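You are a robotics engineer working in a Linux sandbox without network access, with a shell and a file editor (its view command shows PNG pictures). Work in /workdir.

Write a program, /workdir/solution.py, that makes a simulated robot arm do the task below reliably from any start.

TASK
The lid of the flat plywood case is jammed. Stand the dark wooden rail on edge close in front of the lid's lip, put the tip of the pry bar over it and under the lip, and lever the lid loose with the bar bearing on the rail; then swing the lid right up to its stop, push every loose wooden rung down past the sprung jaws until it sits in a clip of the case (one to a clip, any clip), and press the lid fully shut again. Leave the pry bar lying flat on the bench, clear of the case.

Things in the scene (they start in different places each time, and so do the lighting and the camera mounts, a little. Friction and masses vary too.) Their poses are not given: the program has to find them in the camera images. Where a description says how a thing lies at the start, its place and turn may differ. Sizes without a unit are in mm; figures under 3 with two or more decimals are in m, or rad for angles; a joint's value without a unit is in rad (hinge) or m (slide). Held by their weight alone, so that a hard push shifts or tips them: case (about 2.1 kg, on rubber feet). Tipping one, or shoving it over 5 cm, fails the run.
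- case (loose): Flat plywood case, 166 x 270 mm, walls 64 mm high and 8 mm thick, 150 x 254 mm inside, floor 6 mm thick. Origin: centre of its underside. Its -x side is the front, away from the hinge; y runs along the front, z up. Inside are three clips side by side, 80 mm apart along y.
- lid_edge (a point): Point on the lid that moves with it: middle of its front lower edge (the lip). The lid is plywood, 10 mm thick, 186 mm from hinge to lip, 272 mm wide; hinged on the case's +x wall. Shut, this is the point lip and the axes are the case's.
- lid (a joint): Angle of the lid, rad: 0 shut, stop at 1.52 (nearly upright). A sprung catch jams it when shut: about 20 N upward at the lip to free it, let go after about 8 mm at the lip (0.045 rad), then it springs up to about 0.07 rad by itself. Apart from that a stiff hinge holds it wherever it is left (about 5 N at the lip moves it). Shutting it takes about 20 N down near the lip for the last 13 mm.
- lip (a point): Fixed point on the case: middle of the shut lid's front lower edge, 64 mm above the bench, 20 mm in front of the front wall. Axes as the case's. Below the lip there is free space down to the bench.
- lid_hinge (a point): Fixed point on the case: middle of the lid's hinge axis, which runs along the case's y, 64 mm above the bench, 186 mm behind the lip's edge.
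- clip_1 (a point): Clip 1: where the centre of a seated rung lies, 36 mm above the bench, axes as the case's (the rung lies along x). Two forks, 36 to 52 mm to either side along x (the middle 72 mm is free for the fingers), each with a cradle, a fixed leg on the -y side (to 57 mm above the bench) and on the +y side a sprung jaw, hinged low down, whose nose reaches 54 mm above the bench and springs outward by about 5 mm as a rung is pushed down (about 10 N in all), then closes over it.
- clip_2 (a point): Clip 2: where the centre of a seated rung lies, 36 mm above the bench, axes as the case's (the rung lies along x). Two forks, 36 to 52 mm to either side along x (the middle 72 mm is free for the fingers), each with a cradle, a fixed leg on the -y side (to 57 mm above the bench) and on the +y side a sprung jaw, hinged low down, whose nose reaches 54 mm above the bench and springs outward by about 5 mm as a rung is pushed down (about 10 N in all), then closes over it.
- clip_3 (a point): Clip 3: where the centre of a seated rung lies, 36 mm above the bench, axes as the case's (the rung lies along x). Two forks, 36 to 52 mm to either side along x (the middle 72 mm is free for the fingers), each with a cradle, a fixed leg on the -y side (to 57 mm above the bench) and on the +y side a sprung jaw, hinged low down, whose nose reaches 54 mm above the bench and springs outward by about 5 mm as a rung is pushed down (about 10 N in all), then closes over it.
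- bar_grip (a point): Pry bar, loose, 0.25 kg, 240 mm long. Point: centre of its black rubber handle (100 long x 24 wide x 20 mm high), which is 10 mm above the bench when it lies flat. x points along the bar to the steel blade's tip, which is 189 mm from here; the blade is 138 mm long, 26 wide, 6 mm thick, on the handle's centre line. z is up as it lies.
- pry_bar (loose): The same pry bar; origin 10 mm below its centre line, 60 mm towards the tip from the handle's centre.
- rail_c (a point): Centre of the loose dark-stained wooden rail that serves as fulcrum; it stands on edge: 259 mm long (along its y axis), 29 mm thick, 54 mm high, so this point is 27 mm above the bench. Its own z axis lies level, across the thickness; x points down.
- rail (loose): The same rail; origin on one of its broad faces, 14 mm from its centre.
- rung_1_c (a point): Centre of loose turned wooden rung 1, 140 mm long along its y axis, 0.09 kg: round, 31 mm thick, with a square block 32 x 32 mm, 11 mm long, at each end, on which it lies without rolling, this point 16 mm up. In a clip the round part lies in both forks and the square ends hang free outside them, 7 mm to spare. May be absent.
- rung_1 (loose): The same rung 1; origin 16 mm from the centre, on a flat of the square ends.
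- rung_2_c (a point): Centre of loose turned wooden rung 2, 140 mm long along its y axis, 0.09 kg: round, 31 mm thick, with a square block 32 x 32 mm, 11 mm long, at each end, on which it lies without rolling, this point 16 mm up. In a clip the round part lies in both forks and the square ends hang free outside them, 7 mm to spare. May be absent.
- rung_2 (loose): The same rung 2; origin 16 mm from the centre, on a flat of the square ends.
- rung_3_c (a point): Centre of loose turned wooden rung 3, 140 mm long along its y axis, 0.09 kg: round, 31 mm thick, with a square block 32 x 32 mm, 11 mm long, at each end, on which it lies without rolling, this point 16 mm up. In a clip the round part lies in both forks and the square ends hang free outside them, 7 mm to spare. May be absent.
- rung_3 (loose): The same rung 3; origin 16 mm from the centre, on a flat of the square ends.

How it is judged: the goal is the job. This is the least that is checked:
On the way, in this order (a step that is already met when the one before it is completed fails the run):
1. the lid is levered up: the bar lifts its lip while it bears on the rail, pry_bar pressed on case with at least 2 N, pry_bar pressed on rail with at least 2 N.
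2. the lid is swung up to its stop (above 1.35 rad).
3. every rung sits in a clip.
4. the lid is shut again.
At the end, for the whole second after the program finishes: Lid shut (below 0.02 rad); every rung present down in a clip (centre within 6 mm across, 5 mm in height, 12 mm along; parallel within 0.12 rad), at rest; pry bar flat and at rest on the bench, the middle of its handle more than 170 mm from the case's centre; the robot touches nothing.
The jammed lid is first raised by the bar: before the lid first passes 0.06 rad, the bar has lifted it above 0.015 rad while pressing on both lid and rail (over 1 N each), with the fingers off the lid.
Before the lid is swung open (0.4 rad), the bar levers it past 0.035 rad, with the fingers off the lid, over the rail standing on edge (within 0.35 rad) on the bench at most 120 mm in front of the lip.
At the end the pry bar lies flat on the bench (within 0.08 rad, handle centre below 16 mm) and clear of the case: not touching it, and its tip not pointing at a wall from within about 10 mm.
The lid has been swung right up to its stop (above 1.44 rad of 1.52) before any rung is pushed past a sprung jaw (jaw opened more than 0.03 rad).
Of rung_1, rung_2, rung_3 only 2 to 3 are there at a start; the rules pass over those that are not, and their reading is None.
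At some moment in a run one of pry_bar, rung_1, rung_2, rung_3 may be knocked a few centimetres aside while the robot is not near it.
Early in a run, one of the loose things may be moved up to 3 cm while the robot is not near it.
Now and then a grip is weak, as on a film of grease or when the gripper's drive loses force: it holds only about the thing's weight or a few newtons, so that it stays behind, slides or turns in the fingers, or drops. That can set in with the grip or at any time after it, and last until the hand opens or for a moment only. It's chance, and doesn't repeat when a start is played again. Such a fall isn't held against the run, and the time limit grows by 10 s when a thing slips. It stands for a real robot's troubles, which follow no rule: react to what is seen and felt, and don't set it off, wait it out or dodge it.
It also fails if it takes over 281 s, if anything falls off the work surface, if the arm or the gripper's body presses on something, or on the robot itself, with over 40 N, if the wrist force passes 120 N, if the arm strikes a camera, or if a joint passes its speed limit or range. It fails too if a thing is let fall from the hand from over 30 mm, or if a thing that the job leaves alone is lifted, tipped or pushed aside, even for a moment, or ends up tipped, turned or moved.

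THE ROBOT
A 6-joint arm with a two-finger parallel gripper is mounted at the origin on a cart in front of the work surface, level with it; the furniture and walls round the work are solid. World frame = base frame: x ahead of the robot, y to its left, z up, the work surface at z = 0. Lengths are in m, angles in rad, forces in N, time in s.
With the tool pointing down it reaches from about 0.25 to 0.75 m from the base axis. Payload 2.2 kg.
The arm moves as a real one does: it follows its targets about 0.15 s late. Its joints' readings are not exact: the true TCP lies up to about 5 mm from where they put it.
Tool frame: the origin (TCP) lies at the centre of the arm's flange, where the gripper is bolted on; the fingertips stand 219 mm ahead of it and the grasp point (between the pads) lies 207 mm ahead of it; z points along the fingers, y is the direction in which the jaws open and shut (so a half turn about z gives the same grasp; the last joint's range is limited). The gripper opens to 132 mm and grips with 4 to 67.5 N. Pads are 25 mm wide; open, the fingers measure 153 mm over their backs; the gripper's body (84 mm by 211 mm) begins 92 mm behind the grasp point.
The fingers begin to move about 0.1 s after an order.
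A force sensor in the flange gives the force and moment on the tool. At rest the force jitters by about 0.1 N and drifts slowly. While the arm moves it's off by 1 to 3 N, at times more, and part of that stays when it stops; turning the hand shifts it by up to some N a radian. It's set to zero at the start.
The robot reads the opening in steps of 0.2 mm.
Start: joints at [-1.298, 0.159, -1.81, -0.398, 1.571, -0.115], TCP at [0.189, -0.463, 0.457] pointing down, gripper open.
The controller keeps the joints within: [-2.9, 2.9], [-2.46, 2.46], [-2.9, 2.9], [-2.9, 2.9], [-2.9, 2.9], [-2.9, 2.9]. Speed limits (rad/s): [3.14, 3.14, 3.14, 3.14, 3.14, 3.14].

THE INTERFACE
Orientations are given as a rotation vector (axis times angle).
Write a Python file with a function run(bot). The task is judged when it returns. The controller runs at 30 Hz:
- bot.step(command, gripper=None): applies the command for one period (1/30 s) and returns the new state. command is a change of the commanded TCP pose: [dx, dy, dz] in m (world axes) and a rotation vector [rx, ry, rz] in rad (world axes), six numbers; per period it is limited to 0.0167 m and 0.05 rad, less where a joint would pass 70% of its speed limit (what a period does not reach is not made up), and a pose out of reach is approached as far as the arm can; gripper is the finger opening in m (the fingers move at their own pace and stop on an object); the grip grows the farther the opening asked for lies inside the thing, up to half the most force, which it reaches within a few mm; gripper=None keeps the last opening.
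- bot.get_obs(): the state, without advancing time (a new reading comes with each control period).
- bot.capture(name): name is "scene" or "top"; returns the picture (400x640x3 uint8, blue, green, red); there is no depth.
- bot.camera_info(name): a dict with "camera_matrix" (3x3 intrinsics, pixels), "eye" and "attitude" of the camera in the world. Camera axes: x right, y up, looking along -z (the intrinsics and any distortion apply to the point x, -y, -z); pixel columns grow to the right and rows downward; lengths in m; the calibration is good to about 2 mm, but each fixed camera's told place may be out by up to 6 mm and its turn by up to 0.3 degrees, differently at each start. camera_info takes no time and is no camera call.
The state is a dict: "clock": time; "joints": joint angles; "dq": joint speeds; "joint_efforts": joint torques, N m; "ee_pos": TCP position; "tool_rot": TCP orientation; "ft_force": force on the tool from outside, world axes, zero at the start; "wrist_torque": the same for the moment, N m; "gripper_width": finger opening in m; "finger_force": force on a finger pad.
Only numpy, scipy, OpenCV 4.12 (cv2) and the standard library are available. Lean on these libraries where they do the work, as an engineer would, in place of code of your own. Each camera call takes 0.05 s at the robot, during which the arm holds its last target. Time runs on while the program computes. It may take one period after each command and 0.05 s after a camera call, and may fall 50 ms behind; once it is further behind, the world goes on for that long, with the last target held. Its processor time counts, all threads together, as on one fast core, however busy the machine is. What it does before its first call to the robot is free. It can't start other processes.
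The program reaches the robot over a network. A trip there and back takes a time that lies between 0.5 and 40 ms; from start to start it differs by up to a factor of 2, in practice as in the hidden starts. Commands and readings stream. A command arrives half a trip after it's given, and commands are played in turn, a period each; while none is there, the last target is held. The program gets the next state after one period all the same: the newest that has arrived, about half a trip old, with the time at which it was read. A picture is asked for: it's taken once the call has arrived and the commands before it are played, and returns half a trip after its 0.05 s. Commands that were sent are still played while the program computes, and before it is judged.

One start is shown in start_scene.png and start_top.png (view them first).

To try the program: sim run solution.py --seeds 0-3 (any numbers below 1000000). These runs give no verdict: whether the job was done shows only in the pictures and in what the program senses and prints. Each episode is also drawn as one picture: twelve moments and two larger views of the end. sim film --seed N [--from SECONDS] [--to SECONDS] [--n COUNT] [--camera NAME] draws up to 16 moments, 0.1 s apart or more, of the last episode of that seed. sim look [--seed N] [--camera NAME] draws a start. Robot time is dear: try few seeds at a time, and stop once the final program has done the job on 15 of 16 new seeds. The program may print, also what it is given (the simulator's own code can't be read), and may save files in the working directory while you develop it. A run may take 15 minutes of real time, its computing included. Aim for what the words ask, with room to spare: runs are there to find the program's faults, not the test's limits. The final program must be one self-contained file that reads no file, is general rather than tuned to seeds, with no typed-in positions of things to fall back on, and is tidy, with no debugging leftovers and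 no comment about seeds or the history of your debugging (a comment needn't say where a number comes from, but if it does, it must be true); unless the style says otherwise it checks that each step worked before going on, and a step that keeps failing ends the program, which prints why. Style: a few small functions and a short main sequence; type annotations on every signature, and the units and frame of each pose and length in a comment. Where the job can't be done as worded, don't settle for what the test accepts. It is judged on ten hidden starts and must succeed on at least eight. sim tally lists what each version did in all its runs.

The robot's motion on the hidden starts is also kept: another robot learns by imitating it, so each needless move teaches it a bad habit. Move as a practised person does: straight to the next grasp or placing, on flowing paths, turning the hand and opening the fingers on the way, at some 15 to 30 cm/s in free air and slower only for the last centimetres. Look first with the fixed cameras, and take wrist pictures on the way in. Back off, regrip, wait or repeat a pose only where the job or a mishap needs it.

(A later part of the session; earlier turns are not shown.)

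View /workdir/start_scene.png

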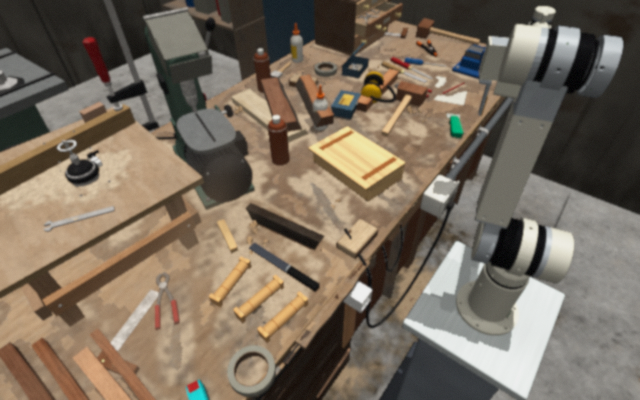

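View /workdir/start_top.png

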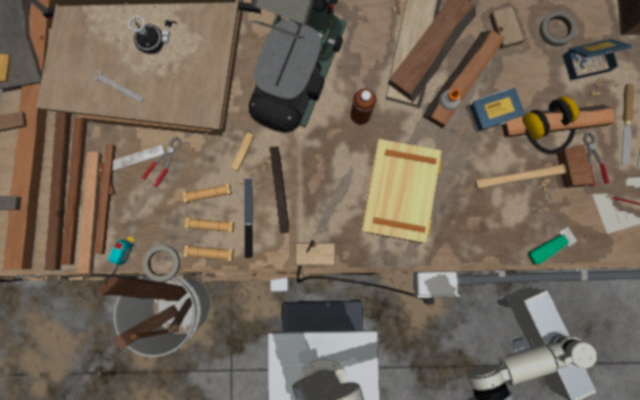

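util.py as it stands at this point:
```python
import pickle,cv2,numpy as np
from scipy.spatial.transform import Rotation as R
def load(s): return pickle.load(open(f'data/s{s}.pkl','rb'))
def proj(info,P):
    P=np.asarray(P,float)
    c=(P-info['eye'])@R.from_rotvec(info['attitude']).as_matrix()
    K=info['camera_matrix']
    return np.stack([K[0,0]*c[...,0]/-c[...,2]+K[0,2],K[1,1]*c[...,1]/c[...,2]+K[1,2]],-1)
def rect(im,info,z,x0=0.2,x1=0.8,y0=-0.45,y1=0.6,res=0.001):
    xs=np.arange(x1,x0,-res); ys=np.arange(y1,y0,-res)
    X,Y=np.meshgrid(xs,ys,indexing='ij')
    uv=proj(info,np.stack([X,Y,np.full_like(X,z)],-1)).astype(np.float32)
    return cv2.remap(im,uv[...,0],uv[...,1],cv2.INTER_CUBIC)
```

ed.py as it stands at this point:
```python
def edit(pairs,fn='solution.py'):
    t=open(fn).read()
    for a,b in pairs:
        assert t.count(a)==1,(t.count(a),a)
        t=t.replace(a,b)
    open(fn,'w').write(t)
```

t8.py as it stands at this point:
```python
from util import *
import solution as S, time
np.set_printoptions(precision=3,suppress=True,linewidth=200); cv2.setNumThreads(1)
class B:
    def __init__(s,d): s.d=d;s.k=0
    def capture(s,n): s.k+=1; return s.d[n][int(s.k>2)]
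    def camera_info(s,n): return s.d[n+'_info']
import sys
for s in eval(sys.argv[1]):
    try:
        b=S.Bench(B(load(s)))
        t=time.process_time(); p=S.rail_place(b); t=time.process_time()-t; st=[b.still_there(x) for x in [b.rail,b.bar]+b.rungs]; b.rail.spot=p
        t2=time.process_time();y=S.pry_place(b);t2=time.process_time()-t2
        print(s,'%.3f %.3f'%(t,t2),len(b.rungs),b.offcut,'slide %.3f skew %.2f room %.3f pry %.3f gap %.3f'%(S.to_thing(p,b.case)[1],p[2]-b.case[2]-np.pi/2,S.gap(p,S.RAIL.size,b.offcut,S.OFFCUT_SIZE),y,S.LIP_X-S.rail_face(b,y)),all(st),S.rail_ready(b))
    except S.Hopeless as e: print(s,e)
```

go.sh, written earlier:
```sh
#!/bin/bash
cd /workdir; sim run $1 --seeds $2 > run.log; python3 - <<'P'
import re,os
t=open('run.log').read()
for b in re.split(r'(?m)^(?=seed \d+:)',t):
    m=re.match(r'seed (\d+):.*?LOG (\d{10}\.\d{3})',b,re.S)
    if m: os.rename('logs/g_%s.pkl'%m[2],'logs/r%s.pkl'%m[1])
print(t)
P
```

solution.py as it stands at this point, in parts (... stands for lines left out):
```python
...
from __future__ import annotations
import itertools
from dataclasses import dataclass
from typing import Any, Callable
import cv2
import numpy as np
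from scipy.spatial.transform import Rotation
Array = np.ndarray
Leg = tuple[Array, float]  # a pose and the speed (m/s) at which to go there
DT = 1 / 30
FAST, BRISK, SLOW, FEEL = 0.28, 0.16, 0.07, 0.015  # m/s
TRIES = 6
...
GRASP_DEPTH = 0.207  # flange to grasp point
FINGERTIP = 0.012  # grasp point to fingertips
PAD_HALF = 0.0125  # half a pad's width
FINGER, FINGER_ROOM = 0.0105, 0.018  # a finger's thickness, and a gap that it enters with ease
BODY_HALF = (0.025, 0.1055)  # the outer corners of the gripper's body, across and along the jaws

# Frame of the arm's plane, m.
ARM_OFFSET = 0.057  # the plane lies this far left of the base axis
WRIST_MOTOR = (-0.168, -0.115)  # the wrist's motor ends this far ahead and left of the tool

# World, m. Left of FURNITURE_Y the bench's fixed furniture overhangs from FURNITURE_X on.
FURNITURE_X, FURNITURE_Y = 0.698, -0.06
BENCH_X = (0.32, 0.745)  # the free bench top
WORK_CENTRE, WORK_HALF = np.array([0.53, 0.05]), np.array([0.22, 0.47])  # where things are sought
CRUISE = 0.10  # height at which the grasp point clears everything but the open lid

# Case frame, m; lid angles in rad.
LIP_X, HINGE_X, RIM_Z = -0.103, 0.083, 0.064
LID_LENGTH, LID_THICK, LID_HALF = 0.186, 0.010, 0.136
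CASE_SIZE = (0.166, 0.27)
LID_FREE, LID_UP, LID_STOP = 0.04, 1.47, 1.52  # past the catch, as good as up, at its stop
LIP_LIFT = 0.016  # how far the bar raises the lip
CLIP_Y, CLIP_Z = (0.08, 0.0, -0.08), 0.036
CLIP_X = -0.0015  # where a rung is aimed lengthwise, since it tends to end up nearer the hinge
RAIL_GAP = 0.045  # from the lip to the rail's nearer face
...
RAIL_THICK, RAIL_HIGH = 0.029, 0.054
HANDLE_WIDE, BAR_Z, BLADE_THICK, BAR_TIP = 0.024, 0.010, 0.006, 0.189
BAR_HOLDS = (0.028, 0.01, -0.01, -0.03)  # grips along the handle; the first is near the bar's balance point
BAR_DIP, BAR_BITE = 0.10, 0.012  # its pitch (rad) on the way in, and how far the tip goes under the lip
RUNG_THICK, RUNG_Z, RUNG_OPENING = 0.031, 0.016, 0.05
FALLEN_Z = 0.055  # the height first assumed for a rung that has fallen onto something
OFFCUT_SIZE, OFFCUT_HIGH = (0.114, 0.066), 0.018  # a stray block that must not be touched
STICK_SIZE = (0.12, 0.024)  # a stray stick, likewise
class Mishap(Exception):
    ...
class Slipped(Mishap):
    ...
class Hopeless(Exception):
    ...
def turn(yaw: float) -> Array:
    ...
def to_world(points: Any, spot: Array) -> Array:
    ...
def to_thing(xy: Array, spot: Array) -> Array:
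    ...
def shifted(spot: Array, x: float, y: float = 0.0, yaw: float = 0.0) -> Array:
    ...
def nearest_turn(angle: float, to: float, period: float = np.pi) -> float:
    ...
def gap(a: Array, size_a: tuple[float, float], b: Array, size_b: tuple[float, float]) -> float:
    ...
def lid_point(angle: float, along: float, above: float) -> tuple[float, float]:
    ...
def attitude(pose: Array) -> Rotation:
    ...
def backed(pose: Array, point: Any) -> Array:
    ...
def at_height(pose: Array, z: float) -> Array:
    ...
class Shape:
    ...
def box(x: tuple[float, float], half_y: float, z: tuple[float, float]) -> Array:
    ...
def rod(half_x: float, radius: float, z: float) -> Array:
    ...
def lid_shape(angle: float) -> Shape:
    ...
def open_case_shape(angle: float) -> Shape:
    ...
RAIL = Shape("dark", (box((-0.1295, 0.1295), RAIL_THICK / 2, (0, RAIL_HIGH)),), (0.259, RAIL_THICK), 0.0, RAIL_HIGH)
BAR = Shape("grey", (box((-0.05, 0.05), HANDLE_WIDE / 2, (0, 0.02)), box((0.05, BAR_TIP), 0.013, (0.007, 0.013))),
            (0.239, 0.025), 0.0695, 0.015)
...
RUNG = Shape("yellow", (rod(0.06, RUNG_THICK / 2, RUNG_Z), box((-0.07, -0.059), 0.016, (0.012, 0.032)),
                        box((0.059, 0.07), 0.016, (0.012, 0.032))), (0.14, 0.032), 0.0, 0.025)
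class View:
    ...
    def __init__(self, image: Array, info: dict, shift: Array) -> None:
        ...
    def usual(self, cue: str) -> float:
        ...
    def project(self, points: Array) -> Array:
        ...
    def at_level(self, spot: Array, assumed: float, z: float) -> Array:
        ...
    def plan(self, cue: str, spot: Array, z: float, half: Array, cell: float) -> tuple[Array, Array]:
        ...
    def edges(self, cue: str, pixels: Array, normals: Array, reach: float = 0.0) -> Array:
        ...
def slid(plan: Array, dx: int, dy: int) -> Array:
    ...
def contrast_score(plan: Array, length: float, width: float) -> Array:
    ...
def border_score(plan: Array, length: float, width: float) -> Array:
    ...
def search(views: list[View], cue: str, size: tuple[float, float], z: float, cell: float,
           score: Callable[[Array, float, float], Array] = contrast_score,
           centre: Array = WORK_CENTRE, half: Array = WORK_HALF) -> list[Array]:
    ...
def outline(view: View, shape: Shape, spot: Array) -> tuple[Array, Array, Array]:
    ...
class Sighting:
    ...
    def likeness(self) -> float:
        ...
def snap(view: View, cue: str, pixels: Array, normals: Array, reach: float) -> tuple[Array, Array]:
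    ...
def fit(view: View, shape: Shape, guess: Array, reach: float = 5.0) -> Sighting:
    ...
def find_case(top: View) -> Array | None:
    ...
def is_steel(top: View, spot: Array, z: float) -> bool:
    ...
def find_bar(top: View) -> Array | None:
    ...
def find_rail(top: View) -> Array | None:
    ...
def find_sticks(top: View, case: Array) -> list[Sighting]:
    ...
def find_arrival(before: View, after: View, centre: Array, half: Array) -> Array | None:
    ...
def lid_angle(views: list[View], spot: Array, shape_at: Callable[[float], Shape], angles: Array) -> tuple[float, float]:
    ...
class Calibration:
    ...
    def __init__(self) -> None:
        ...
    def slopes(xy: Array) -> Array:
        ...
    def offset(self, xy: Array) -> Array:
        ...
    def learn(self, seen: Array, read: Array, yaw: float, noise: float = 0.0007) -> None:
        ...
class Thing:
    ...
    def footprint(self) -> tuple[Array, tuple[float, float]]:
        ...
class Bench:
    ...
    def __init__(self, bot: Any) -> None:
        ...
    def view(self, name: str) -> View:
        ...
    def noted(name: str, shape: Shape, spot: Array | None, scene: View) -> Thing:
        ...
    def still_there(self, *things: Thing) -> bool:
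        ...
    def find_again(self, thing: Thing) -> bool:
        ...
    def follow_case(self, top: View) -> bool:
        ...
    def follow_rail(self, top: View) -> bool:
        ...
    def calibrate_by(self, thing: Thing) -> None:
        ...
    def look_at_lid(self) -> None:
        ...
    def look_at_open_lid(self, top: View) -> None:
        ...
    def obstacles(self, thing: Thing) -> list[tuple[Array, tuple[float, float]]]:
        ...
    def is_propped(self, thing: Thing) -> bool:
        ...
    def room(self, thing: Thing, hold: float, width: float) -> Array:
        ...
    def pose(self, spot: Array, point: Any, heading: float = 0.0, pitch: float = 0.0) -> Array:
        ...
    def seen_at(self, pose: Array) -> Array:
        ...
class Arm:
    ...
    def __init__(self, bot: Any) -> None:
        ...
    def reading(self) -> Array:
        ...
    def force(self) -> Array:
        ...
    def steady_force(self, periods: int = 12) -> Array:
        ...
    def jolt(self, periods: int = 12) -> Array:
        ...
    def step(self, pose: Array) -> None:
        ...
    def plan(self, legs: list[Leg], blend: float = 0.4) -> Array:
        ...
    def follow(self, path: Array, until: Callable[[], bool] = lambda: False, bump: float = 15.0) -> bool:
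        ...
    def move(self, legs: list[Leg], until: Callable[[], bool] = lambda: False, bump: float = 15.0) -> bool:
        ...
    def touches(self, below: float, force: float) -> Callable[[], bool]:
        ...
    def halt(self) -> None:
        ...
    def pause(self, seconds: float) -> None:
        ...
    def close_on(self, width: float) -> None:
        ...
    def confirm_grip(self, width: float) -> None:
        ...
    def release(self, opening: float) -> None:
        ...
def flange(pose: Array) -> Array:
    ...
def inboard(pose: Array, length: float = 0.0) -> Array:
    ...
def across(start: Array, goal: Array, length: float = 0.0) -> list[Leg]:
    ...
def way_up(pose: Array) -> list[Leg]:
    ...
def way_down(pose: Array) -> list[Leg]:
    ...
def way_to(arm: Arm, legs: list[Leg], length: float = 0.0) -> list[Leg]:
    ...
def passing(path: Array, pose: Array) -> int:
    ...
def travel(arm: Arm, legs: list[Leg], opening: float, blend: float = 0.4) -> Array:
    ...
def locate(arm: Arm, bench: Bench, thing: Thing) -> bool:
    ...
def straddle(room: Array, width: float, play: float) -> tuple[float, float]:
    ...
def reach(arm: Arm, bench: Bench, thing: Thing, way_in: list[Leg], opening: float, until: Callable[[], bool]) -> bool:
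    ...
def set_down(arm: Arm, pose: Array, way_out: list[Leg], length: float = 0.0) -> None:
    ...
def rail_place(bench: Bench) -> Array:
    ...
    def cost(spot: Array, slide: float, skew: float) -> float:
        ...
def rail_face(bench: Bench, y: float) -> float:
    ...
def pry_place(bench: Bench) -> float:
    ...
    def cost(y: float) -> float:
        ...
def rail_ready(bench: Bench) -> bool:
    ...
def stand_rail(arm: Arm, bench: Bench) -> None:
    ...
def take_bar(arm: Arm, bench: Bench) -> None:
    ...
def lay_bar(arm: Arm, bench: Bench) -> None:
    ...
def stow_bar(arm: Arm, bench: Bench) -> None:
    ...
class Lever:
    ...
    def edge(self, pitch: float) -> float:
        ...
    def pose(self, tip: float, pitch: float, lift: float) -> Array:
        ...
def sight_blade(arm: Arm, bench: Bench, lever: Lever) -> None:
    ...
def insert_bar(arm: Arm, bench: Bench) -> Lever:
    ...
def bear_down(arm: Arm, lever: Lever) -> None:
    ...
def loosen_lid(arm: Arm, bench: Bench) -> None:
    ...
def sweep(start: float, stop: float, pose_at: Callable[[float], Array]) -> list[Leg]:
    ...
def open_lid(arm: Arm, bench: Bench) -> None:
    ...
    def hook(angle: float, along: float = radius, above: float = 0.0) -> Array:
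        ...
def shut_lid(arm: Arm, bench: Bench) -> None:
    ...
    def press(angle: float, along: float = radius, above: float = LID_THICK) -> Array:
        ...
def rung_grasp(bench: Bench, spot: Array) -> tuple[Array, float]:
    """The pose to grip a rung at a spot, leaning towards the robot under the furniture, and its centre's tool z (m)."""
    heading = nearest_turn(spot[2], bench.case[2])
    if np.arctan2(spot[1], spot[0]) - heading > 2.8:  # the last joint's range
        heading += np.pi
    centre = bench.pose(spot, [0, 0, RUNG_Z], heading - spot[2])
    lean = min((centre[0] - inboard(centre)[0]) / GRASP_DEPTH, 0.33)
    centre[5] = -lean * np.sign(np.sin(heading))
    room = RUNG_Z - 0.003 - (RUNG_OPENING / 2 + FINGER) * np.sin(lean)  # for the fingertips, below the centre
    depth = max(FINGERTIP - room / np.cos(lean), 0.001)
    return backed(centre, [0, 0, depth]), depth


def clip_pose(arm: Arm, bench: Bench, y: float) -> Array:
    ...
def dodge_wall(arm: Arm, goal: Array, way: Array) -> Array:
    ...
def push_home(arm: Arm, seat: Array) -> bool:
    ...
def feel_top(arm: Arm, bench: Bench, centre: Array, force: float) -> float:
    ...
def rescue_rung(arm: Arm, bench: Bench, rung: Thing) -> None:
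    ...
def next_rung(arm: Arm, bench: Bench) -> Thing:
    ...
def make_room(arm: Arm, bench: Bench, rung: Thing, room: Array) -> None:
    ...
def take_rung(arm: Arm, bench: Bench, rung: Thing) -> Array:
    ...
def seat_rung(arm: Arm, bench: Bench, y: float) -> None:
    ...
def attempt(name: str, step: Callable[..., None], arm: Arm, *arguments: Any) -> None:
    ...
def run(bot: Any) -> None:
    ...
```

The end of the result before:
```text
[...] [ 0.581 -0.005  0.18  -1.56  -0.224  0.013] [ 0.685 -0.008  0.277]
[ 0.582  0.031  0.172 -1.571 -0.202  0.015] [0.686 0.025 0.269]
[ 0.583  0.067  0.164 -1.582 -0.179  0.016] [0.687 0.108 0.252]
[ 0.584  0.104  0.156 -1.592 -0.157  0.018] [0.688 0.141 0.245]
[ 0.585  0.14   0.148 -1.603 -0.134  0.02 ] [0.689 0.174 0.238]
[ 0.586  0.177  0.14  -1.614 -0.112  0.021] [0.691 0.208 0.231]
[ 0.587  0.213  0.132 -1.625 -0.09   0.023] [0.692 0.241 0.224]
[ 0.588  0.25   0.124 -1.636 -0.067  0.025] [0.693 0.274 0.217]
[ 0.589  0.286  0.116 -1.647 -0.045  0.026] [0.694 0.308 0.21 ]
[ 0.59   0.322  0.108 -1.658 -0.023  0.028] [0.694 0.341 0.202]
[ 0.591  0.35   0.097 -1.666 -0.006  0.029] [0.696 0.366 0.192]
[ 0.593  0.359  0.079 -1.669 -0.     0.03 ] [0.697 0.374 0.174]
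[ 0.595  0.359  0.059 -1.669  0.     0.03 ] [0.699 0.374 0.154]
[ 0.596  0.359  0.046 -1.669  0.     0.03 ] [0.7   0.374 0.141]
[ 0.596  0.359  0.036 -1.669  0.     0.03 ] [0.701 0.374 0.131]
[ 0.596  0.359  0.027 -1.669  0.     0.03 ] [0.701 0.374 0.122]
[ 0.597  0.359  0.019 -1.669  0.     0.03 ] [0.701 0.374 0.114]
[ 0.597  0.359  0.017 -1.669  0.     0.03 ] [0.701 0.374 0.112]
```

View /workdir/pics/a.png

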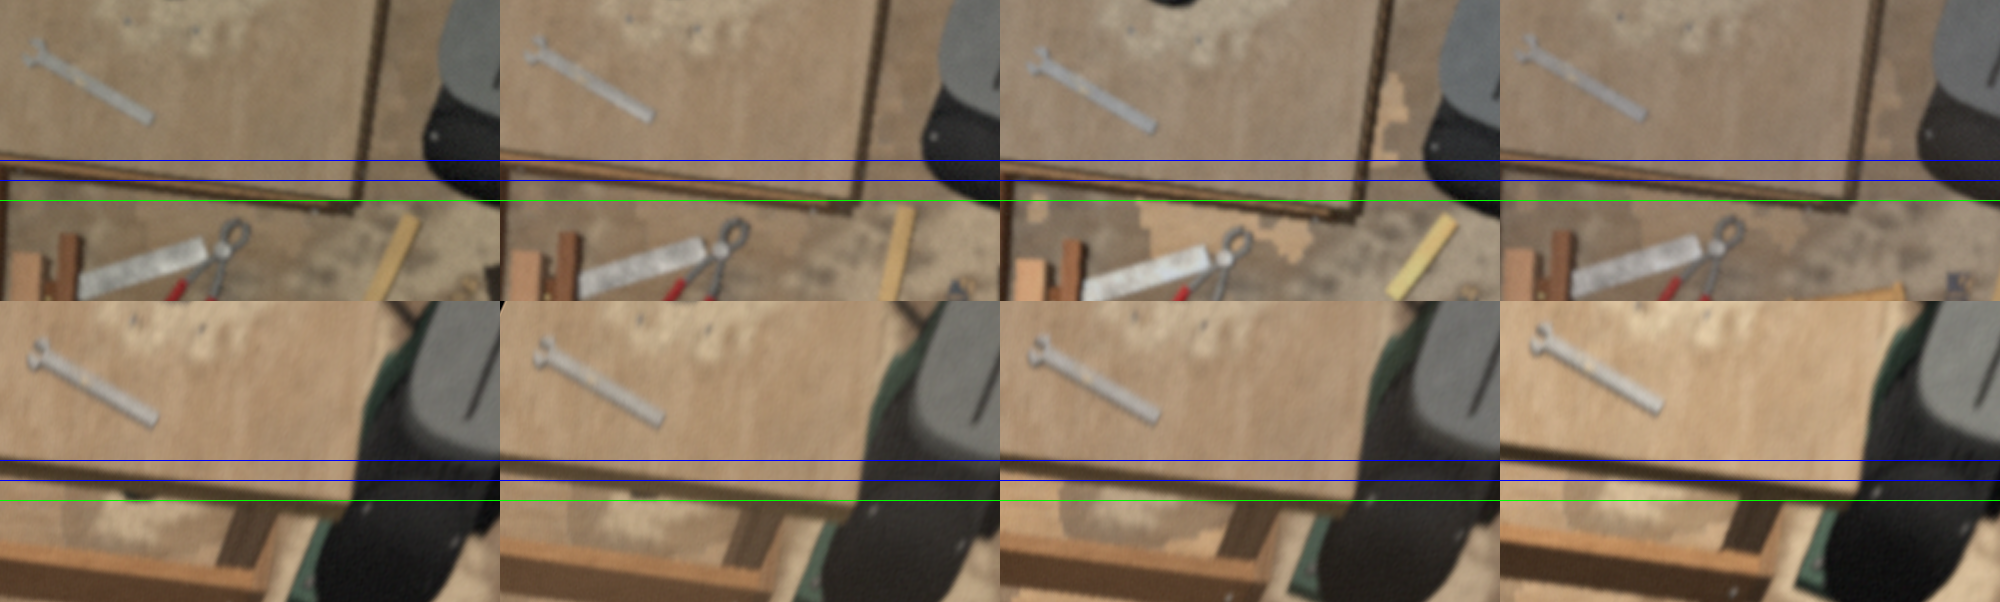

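```bash
cd /workdir && python3 - <<'E'
from util import *
im=cv2.imread('pics/film_70_202.png'); cv2.imwrite('pics/a.png',cv2.resize(im[775:925,130:280],None,fx=7,fy=7,interpolation=cv2.INTER_CUBIC))
i=load(202)['top_info']; print(i)
E
sim look --seed 202 --camera top
```

View /workdir/pics/a.png

```text
{'camera_matrix': array([[465.22356237,   0.        , 318.7488314 ],
       [  0.        , 465.22356237, 202.01171762],
       [  0.        ,   0.        ,   1.        ]]), 'eye': array([0.3811597 , 0.01958528, 1.38936978]), 'attitude': array([ 0.06200543, -0.09354929, -1.56581517])}
picture: /workdir/pics/look_3.png
```

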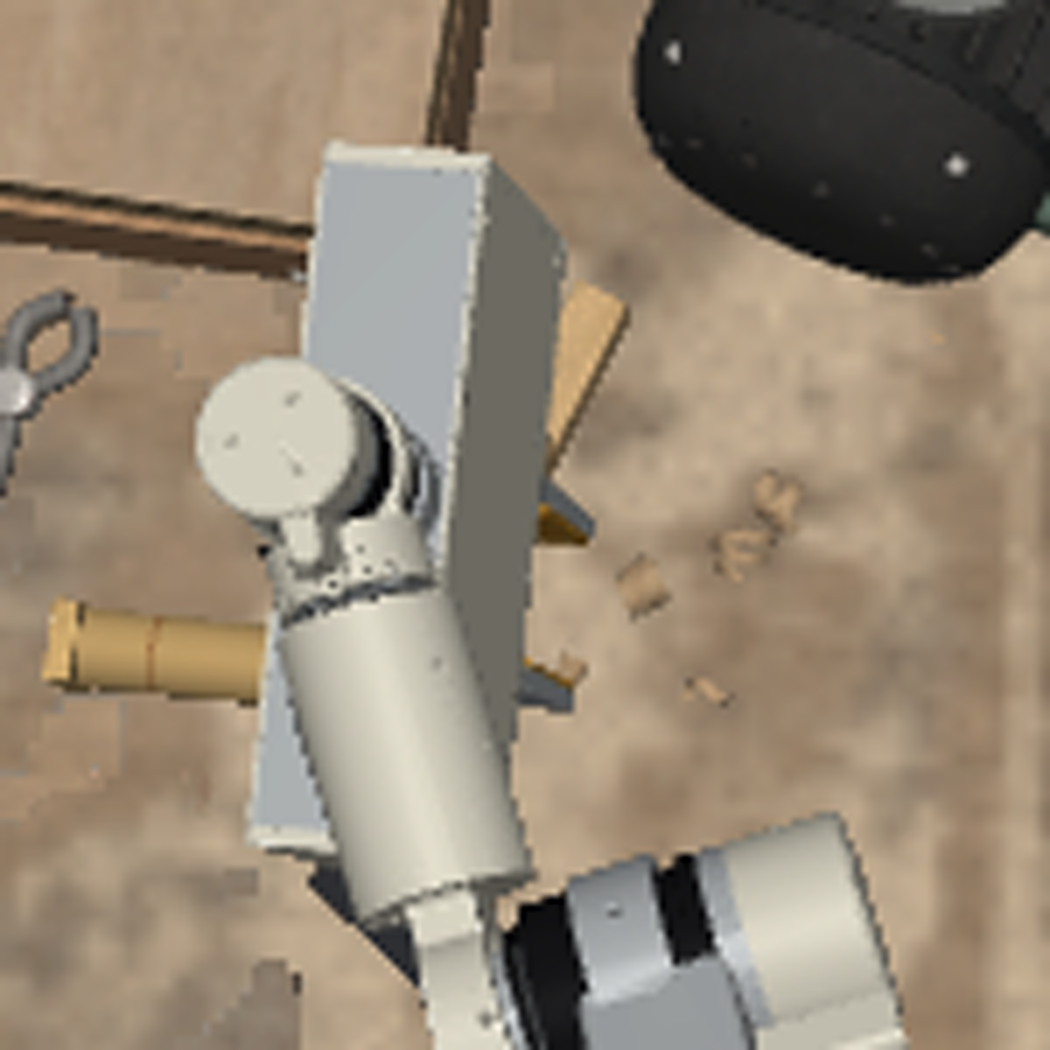

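```bash
cd /workdir && python3 - <<'E'
from util import *
np.set_printoptions(precision=4,suppress=True)
i=load(202)['top_info']; f=465.22*450/400; Rm=R.from_rotvec(i['attitude']).as_matrix()
def bp(u,v,z):
    u=u/7+130-300; v=v/7+100-225; d=Rm@np.array([u/f,-v/f,-1]); return i['eye']+d*(z-i['eye'][2])/d[2]
print('table corner',bp(412,244,.245),'edge',bp(0,180,.245))
for z in (.32,.335,.35): print(z,'top',bp(490,155,z),bp(328,142,z),bp(250,840,z))
for z in (.21,.225,.24): print(z,'bottom',bp(566,250,z))
print('tips',bp(595,535,.12),bp(572,695,.12))
E
```

```text
table corner [0.6955 0.2447 0.245 ] edge [0.7153 0.3756 0.245 ]
0.32 top [0.7022 0.2074 0.32  ] [0.7058 0.2556 0.32  ] [0.4965 0.2729 0.32  ]
0.335 top [0.6977 0.2048 0.335 ] [0.7012 0.2523 0.335 ] [0.4949 0.2694 0.335 ]
0.35 top [0.6932 0.2022 0.35  ] [0.6967 0.249  0.35  ] [0.4933 0.2658 0.35  ]
0.21 bottom [0.7035 0.2012 0.21  ]
0.225 bottom [0.6994 0.1989 0.225 ]
0.24 bottom [0.6953 0.1966 0.24  ]
tips [0.6262 0.203  0.12  ] [0.5695 0.21   0.12  ]
```

```bash
cd /workdir && python3 - <<'E'
from util import *
d=load(0); o=[]
for z in (.08,.13,.18):
    im=np.vstack([rect(d[n][0],d[n+'_info'],z,.62,.92,-.22,.26,.001) for n in ('top','scene')]); im=cv2.convertScaleAbs(im,alpha=1.8)
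    for y0 in (0,300):
        for x in (.7,.75): cv2.line(im,(0,y0+int((.92-x)*1000)),(2000,y0+int((.92-x)*1000)),(0,255,0) if x==.7 else (255,0,0))
    for y in (0,.1,-.1): cv2.line(im,(int((.26-y)*1000),0),(int((.26-y)*1000),600),(0,0,255))
    o.append(im)
cv2.imwrite('pics/a.png',np.hstack(o)); print(d['scene_info'])
E
```

View /workdir/pics/a.png

```text
{'camera_matrix': array([[395.89347961,   0.        , 321.30717957],
       [  0.        , 395.89347961, 200.13603825],
       [  0.        ,   0.        ,   1.        ]]), 'eye': array([0.00457904, 0.61959602, 0.88601362]), 'attitude': array([ 0.33286896, -0.93733323, -2.35774293])}
```

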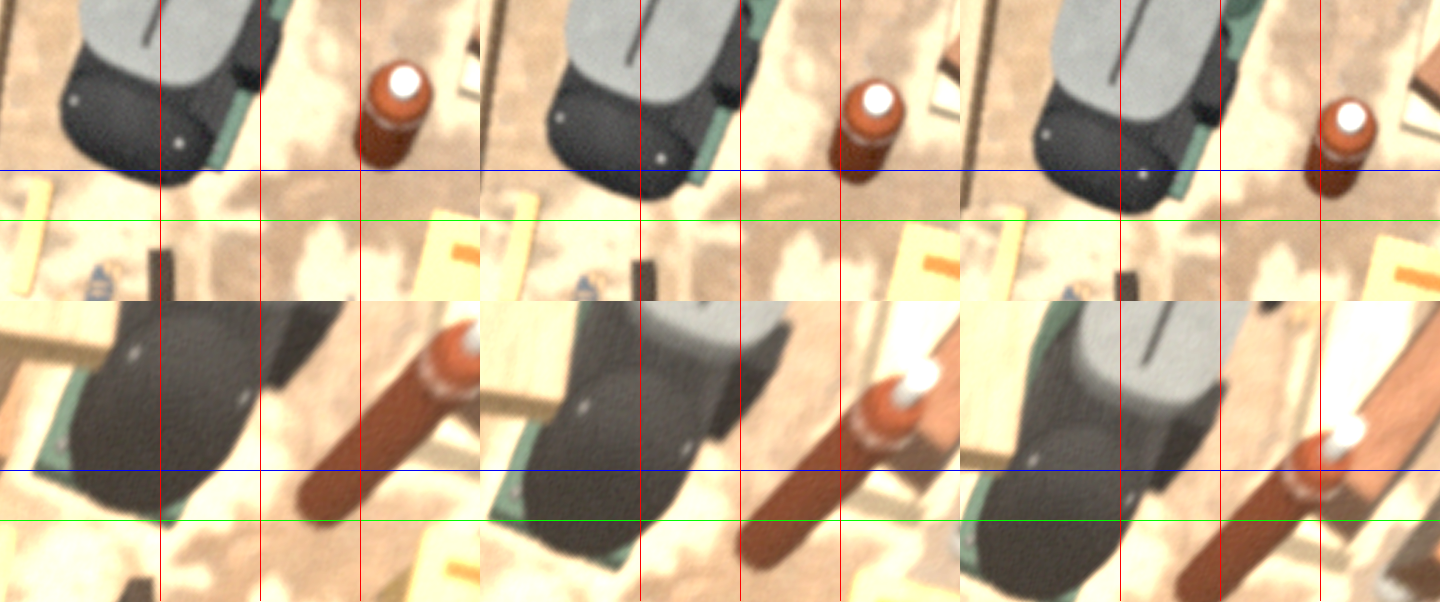

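```bash
cd /workdir && python3 - <<'E'
from ed import edit
edit([("""# World, m. Left of FURNITURE_Y the bench's fixed furniture overhangs from FURNITURE_X on.
FURNITURE_X, FURNITURE_Y = 0.698, -0.06""","""# World, m. Left of FURNITURE_Y the hand stays short of FURNITURE_X, some way off the machines fixed to the bench.
FURNITURE_X, FURNITURE_Y = 0.683, -0.06"""),
("room = RUNG_Z - 0.003 - (","room = RUNG_Z - 0.001 - (")])
E
python3 t8.py "range(48)" | awk '{for(i=1;i<=NF;i++) if($i=="pry") printf "%s:%s ",$1,$(i+1)}'; echo
cat > ends.py <<'E'
import sys,glob,cv2,numpy as np,subprocess,re
# seed:duration ...  -> per seed the top view around the last push and at the end, and the scene view at the end
o=[]
for a in sys.argv[1:]:
    s,T=a.split(':'); T=float(T)
    f=sorted(glob.glob(f'pics/film_*_{s}.png'),key=lambda p:int(p.split('_')[1]))[-1]; im=cv2.imread(f)[675:]
    r=subprocess.run(f'sim film --seed {s} --from {T-6.3:.1f} --to {T-5.3:.1f} --n 2 --camera scene',shell=True,capture_output=True,text=True).stdout
    p=cv2.imread(re.search(r'picture: (\S+)',r)[1]); h=p.shape[0]; w=h*4//3
    c=[cv2.resize(p[int(h*.2):int(h*.6),k*w+int(w*.42):k*w+int(w*.8)],(370,292),interpolation=cv2.INTER_CUBIC) for k in (1,)]
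    row=np.hstack([im[40:332,60:520],im[60:352,700:1100]]+c); cv2.putText(row,s,(5,25),0,.9,(0,255,0),2); o.append(row)
cv2.imwrite('pics/a.png',np.vstack(o))
E
python3 ends.py 200:65.28 201:51.73 203:62.06
```

View /workdir/pics/a.png

```text
0:-0.050 1:-0.000 2:-0.030 3:-0.000 4:-0.060 5:-0.030 6:-0.000 7:-0.000 8:-0.000 9:-0.000 11:-0.040 12:-0.040 13:-0.010 14:-0.000 15:-0.030 16:-0.000 17:-0.000 18:-0.000 19:-0.070 20:-0.000 21:-0.000 22:0.010 23:-0.060 24:-0.000 25:-0.000 26:-0.000 27:-0.000 28:-0.040 29:-0.010 30:-0.000 31:-0.000 32:-0.000 33:-0.040 34:0.010 35:-0.000 36:-0.000 37:-0.000 38:-0.000 39:-0.030 40:-0.050 41:-0.000 42:-0.000 43:-0.000 44:0.040 45:-0.000 46:-0.000 47:-0.050
```

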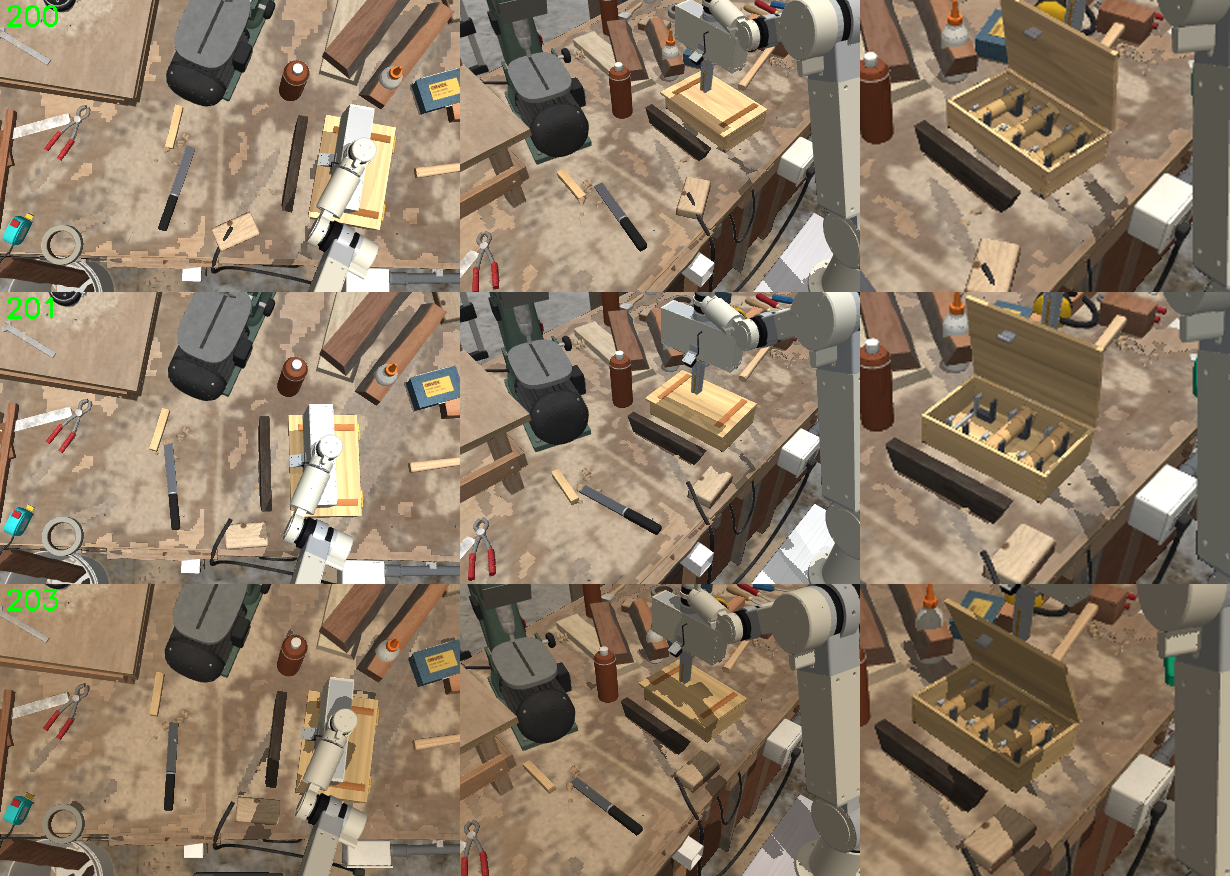

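```bash
cd /workdir && ./go.sh dev.py 21,202; python3 plot.py 21 26 37
```

View /workdir/pics/p.png

```text
seed 21: ran (61.39 s, 0.53 s of it while the program computed)
  peaks (forces smoothed over 0.04 s; joint_speed as a share of its limit): {'wrist_N': 50.41, 'joint_speed': 0.49}
  printed:
    LOG 1799222731.094
seed 202: ran (52.41 s, 0.57 s of it while the program computed)
  peaks (forces smoothed over 0.04 s; joint_speed as a share of its limit): {'wrist_N': 47.86, 'joint_speed': 0.46}
  printed:
    LOG 1799222717.233
seed 21 drawn, picture: /workdir/pics/film_73_21.png
seed 202 drawn, picture: /workdir/pics/film_73_202.png
2 run
```

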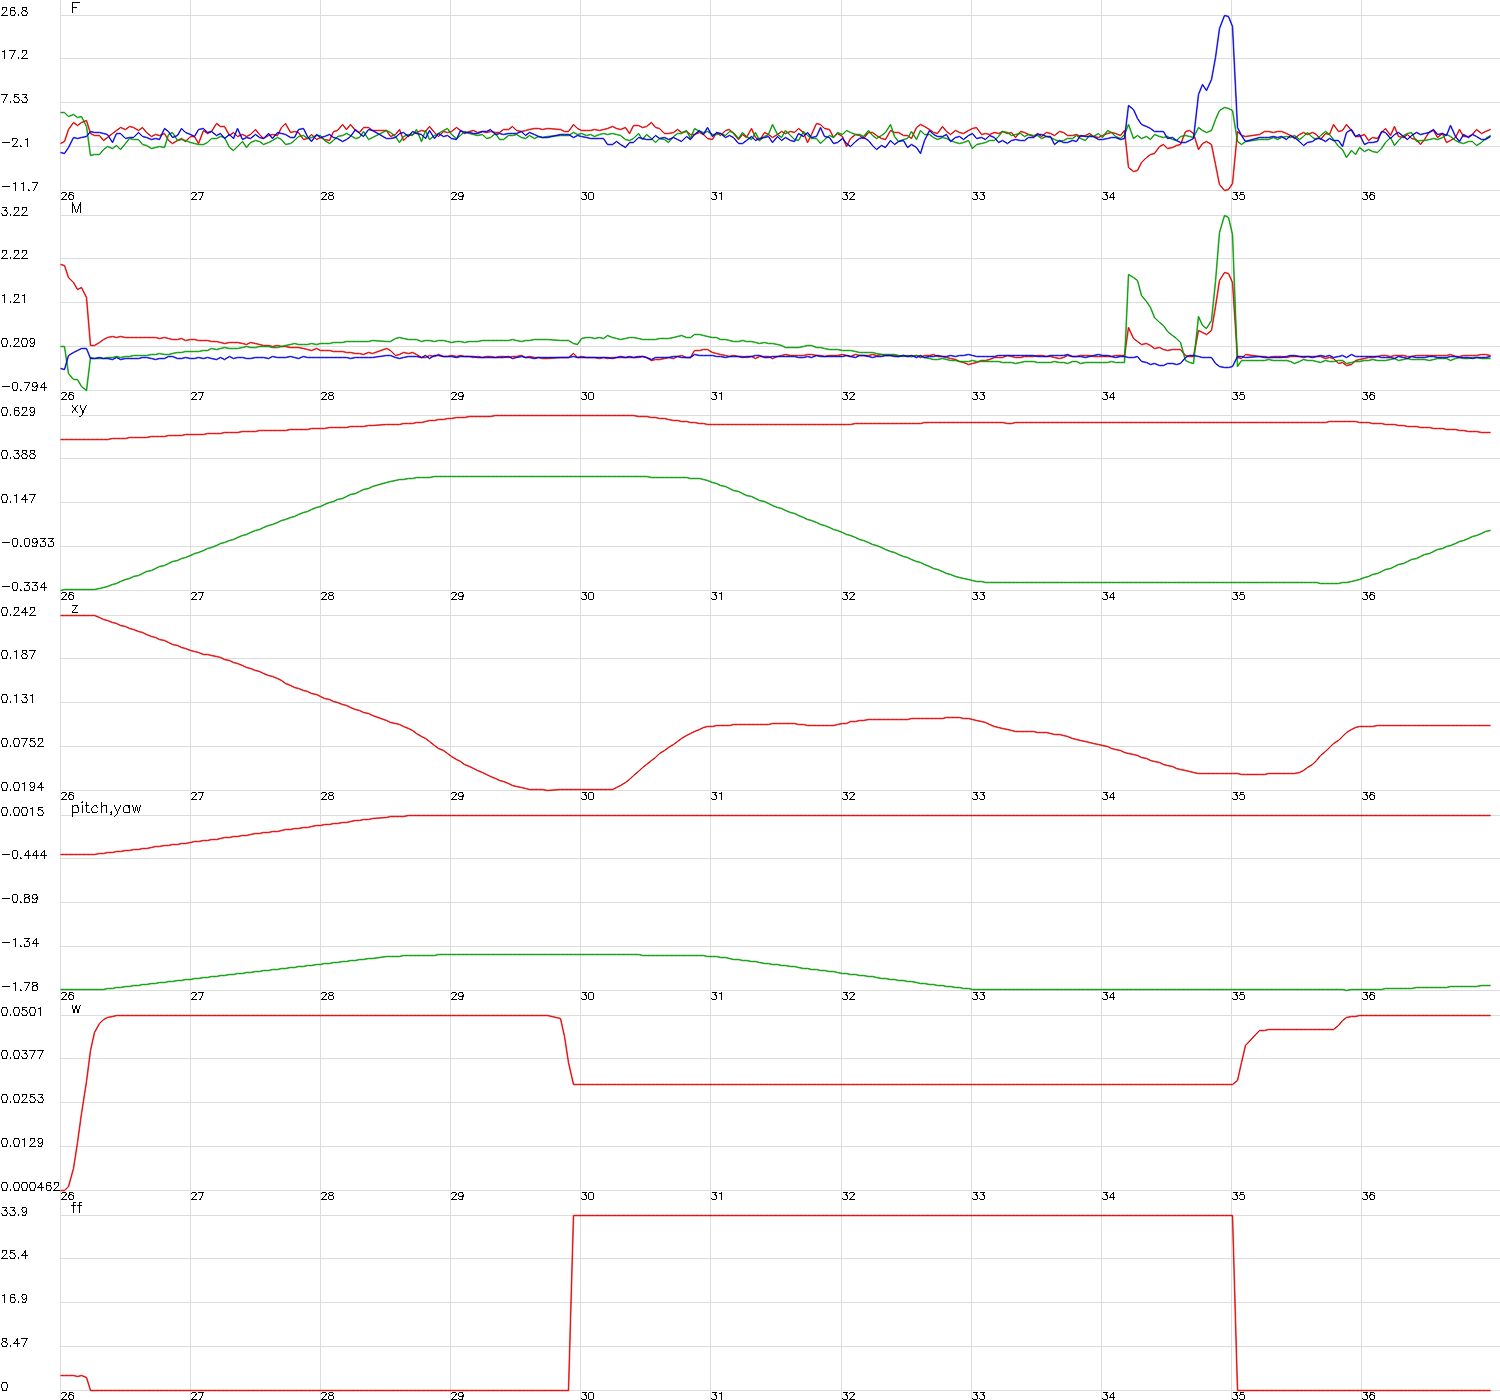

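```bash
cd /workdir && cat > fin.sh <<'E'
#!/bin/bash
cd /workdir; sim run solution.py --seeds $1 | tee fin.log | grep -v drawn; python3 ends.py $(grep -oP '^seed \K\d+: .*?\(\K?' /dev/null; python3 -c "
import re
print(*[a+':'+b for a,b in re.findall(r'(?m)^seed (\d+):.*?\(([\d.]+) s',open('fin.log').read())])")
E
chmod +x fin.sh; ./fin.sh 300-303
```

View /workdir/pics/a.png

```text
seed 300: ran (50.43 s, 0.48 s of it while the program computed)
  peaks (forces smoothed over 0.04 s; joint_speed as a share of its limit): {'wrist_N': 48.35, 'joint_speed': 0.45}
seed 301: ran (63.4 s, 0.35 s of it while the program computed)
  peaks (forces smoothed over 0.04 s; joint_speed as a share of its limit): {'wrist_N': 49.04, 'joint_speed': 0.38}
  printed:
    seating a rung: the thing slipped out of the fingers
seed 302: ran (65.16 s, 0.5 s of it while the program computed)
  peaks (forces smoothed over 0.04 s; joint_speed as a share of its limit): {'wrist_N': 53.41, 'joint_speed': 0.41}
  printed:
    seating a rung: the thing slipped out of the fingers
seed 303: ran (53.63 s, 0.53 s of it while the program computed)
  peaks (forces smoothed over 0.04 s; joint_speed as a share of its limit): {'wrist_N': 48.54, 'joint_speed': 0.41}
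4 run
grep: quantifier does not follow a repeatable item
```

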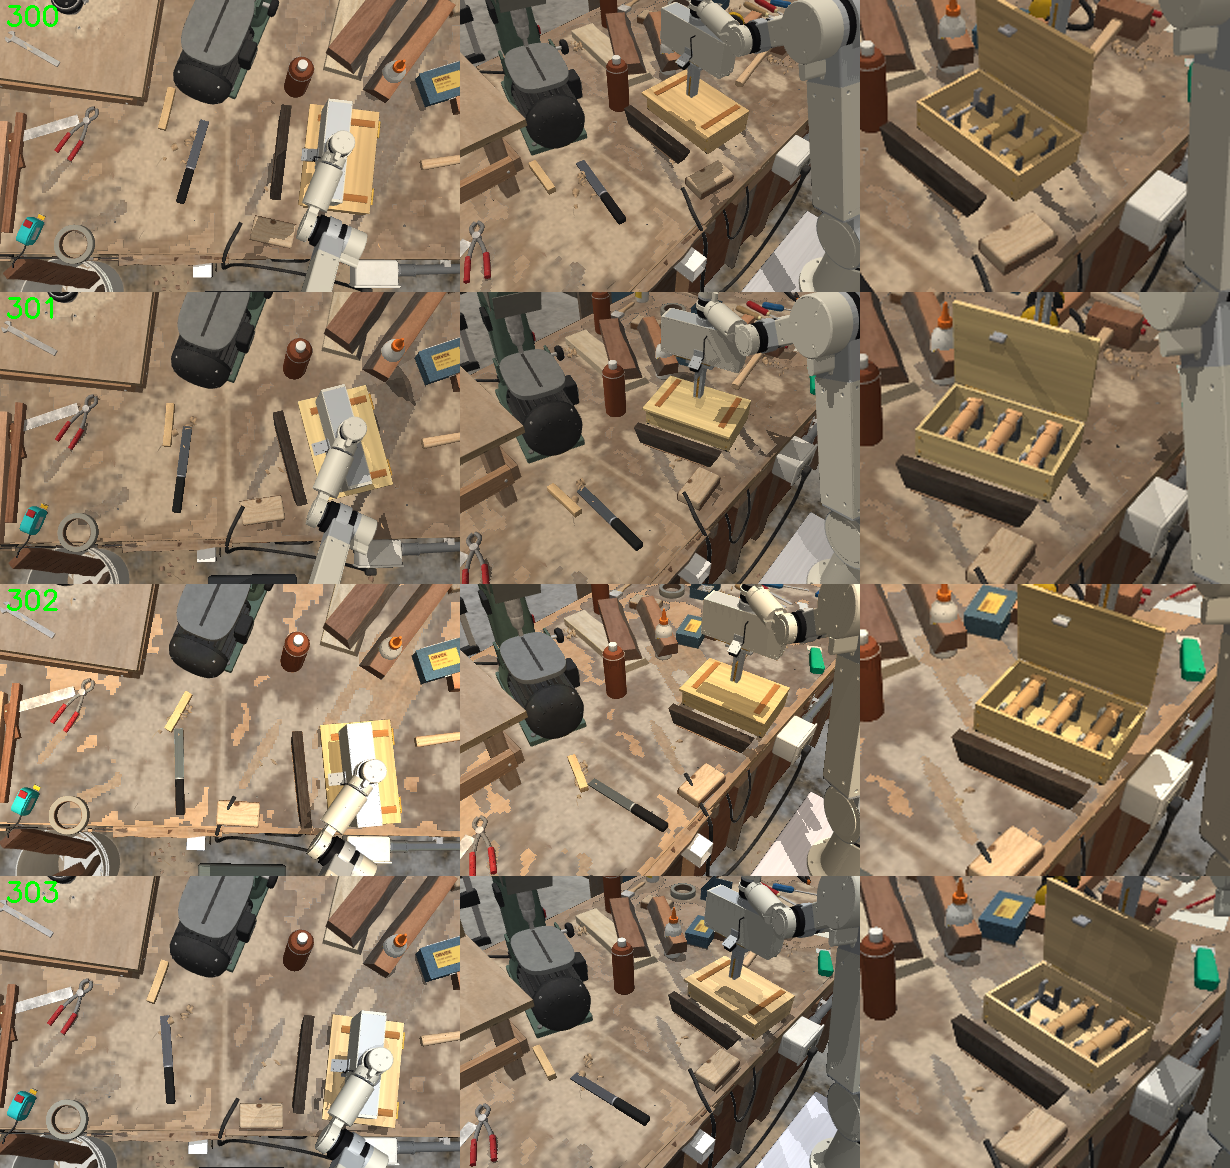

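```bash
cd /workdir && sed -i "s/\$(grep -oP '^seed \\\\K\\\\d+: .\*?\\\\(\\\\K?' \/dev\/null; /\$(/" fin.sh; cat fin.sh; sim tally | tail -5; sim film --seed 302 --from 0 --to 64 --n 9 --camera top
```

```text
#!/bin/bash
cd /workdir; sim run solution.py --seeds $1 | tee fin.log | grep -v drawn; python3 ends.py $(python3 -c "
import re
print(*[a+':'+b for a,b in re.findall(r'(?m)^seed (\d+):.*?\(([\d.]+) s',open('fin.log').read())])")
version 6, f1.py: 1 runs, on seeds 21; peak wrist force 51 N, highest fall 0 mm, largest shift of a thing to be left alone 0 mm
version 7, f1.py: 1 runs, on seeds 103; peak wrist force 36 N, highest fall 66 mm, largest shift of a thing to be left alone 0 mm
version 8, f1.py: 1 runs, on seeds 103; peak wrist force 42 N, highest fall 47 mm, largest shift of a thing to be left alone 4 mm
version 9, solution.py: 4 runs, on seeds 200-203; peak wrist force 47 N, highest fall 5 mm, largest shift of a thing to be left alone 0 mm
version 10, solution.py as it stands: 4 runs, on seeds 300-303; peak wrist force 53 N, highest fall 0 mm, largest shift of a thing to be left alone 0 mm
picture: /workdir/pics/part_11_302.png
```

View /workdir/pics/part_11_302.png

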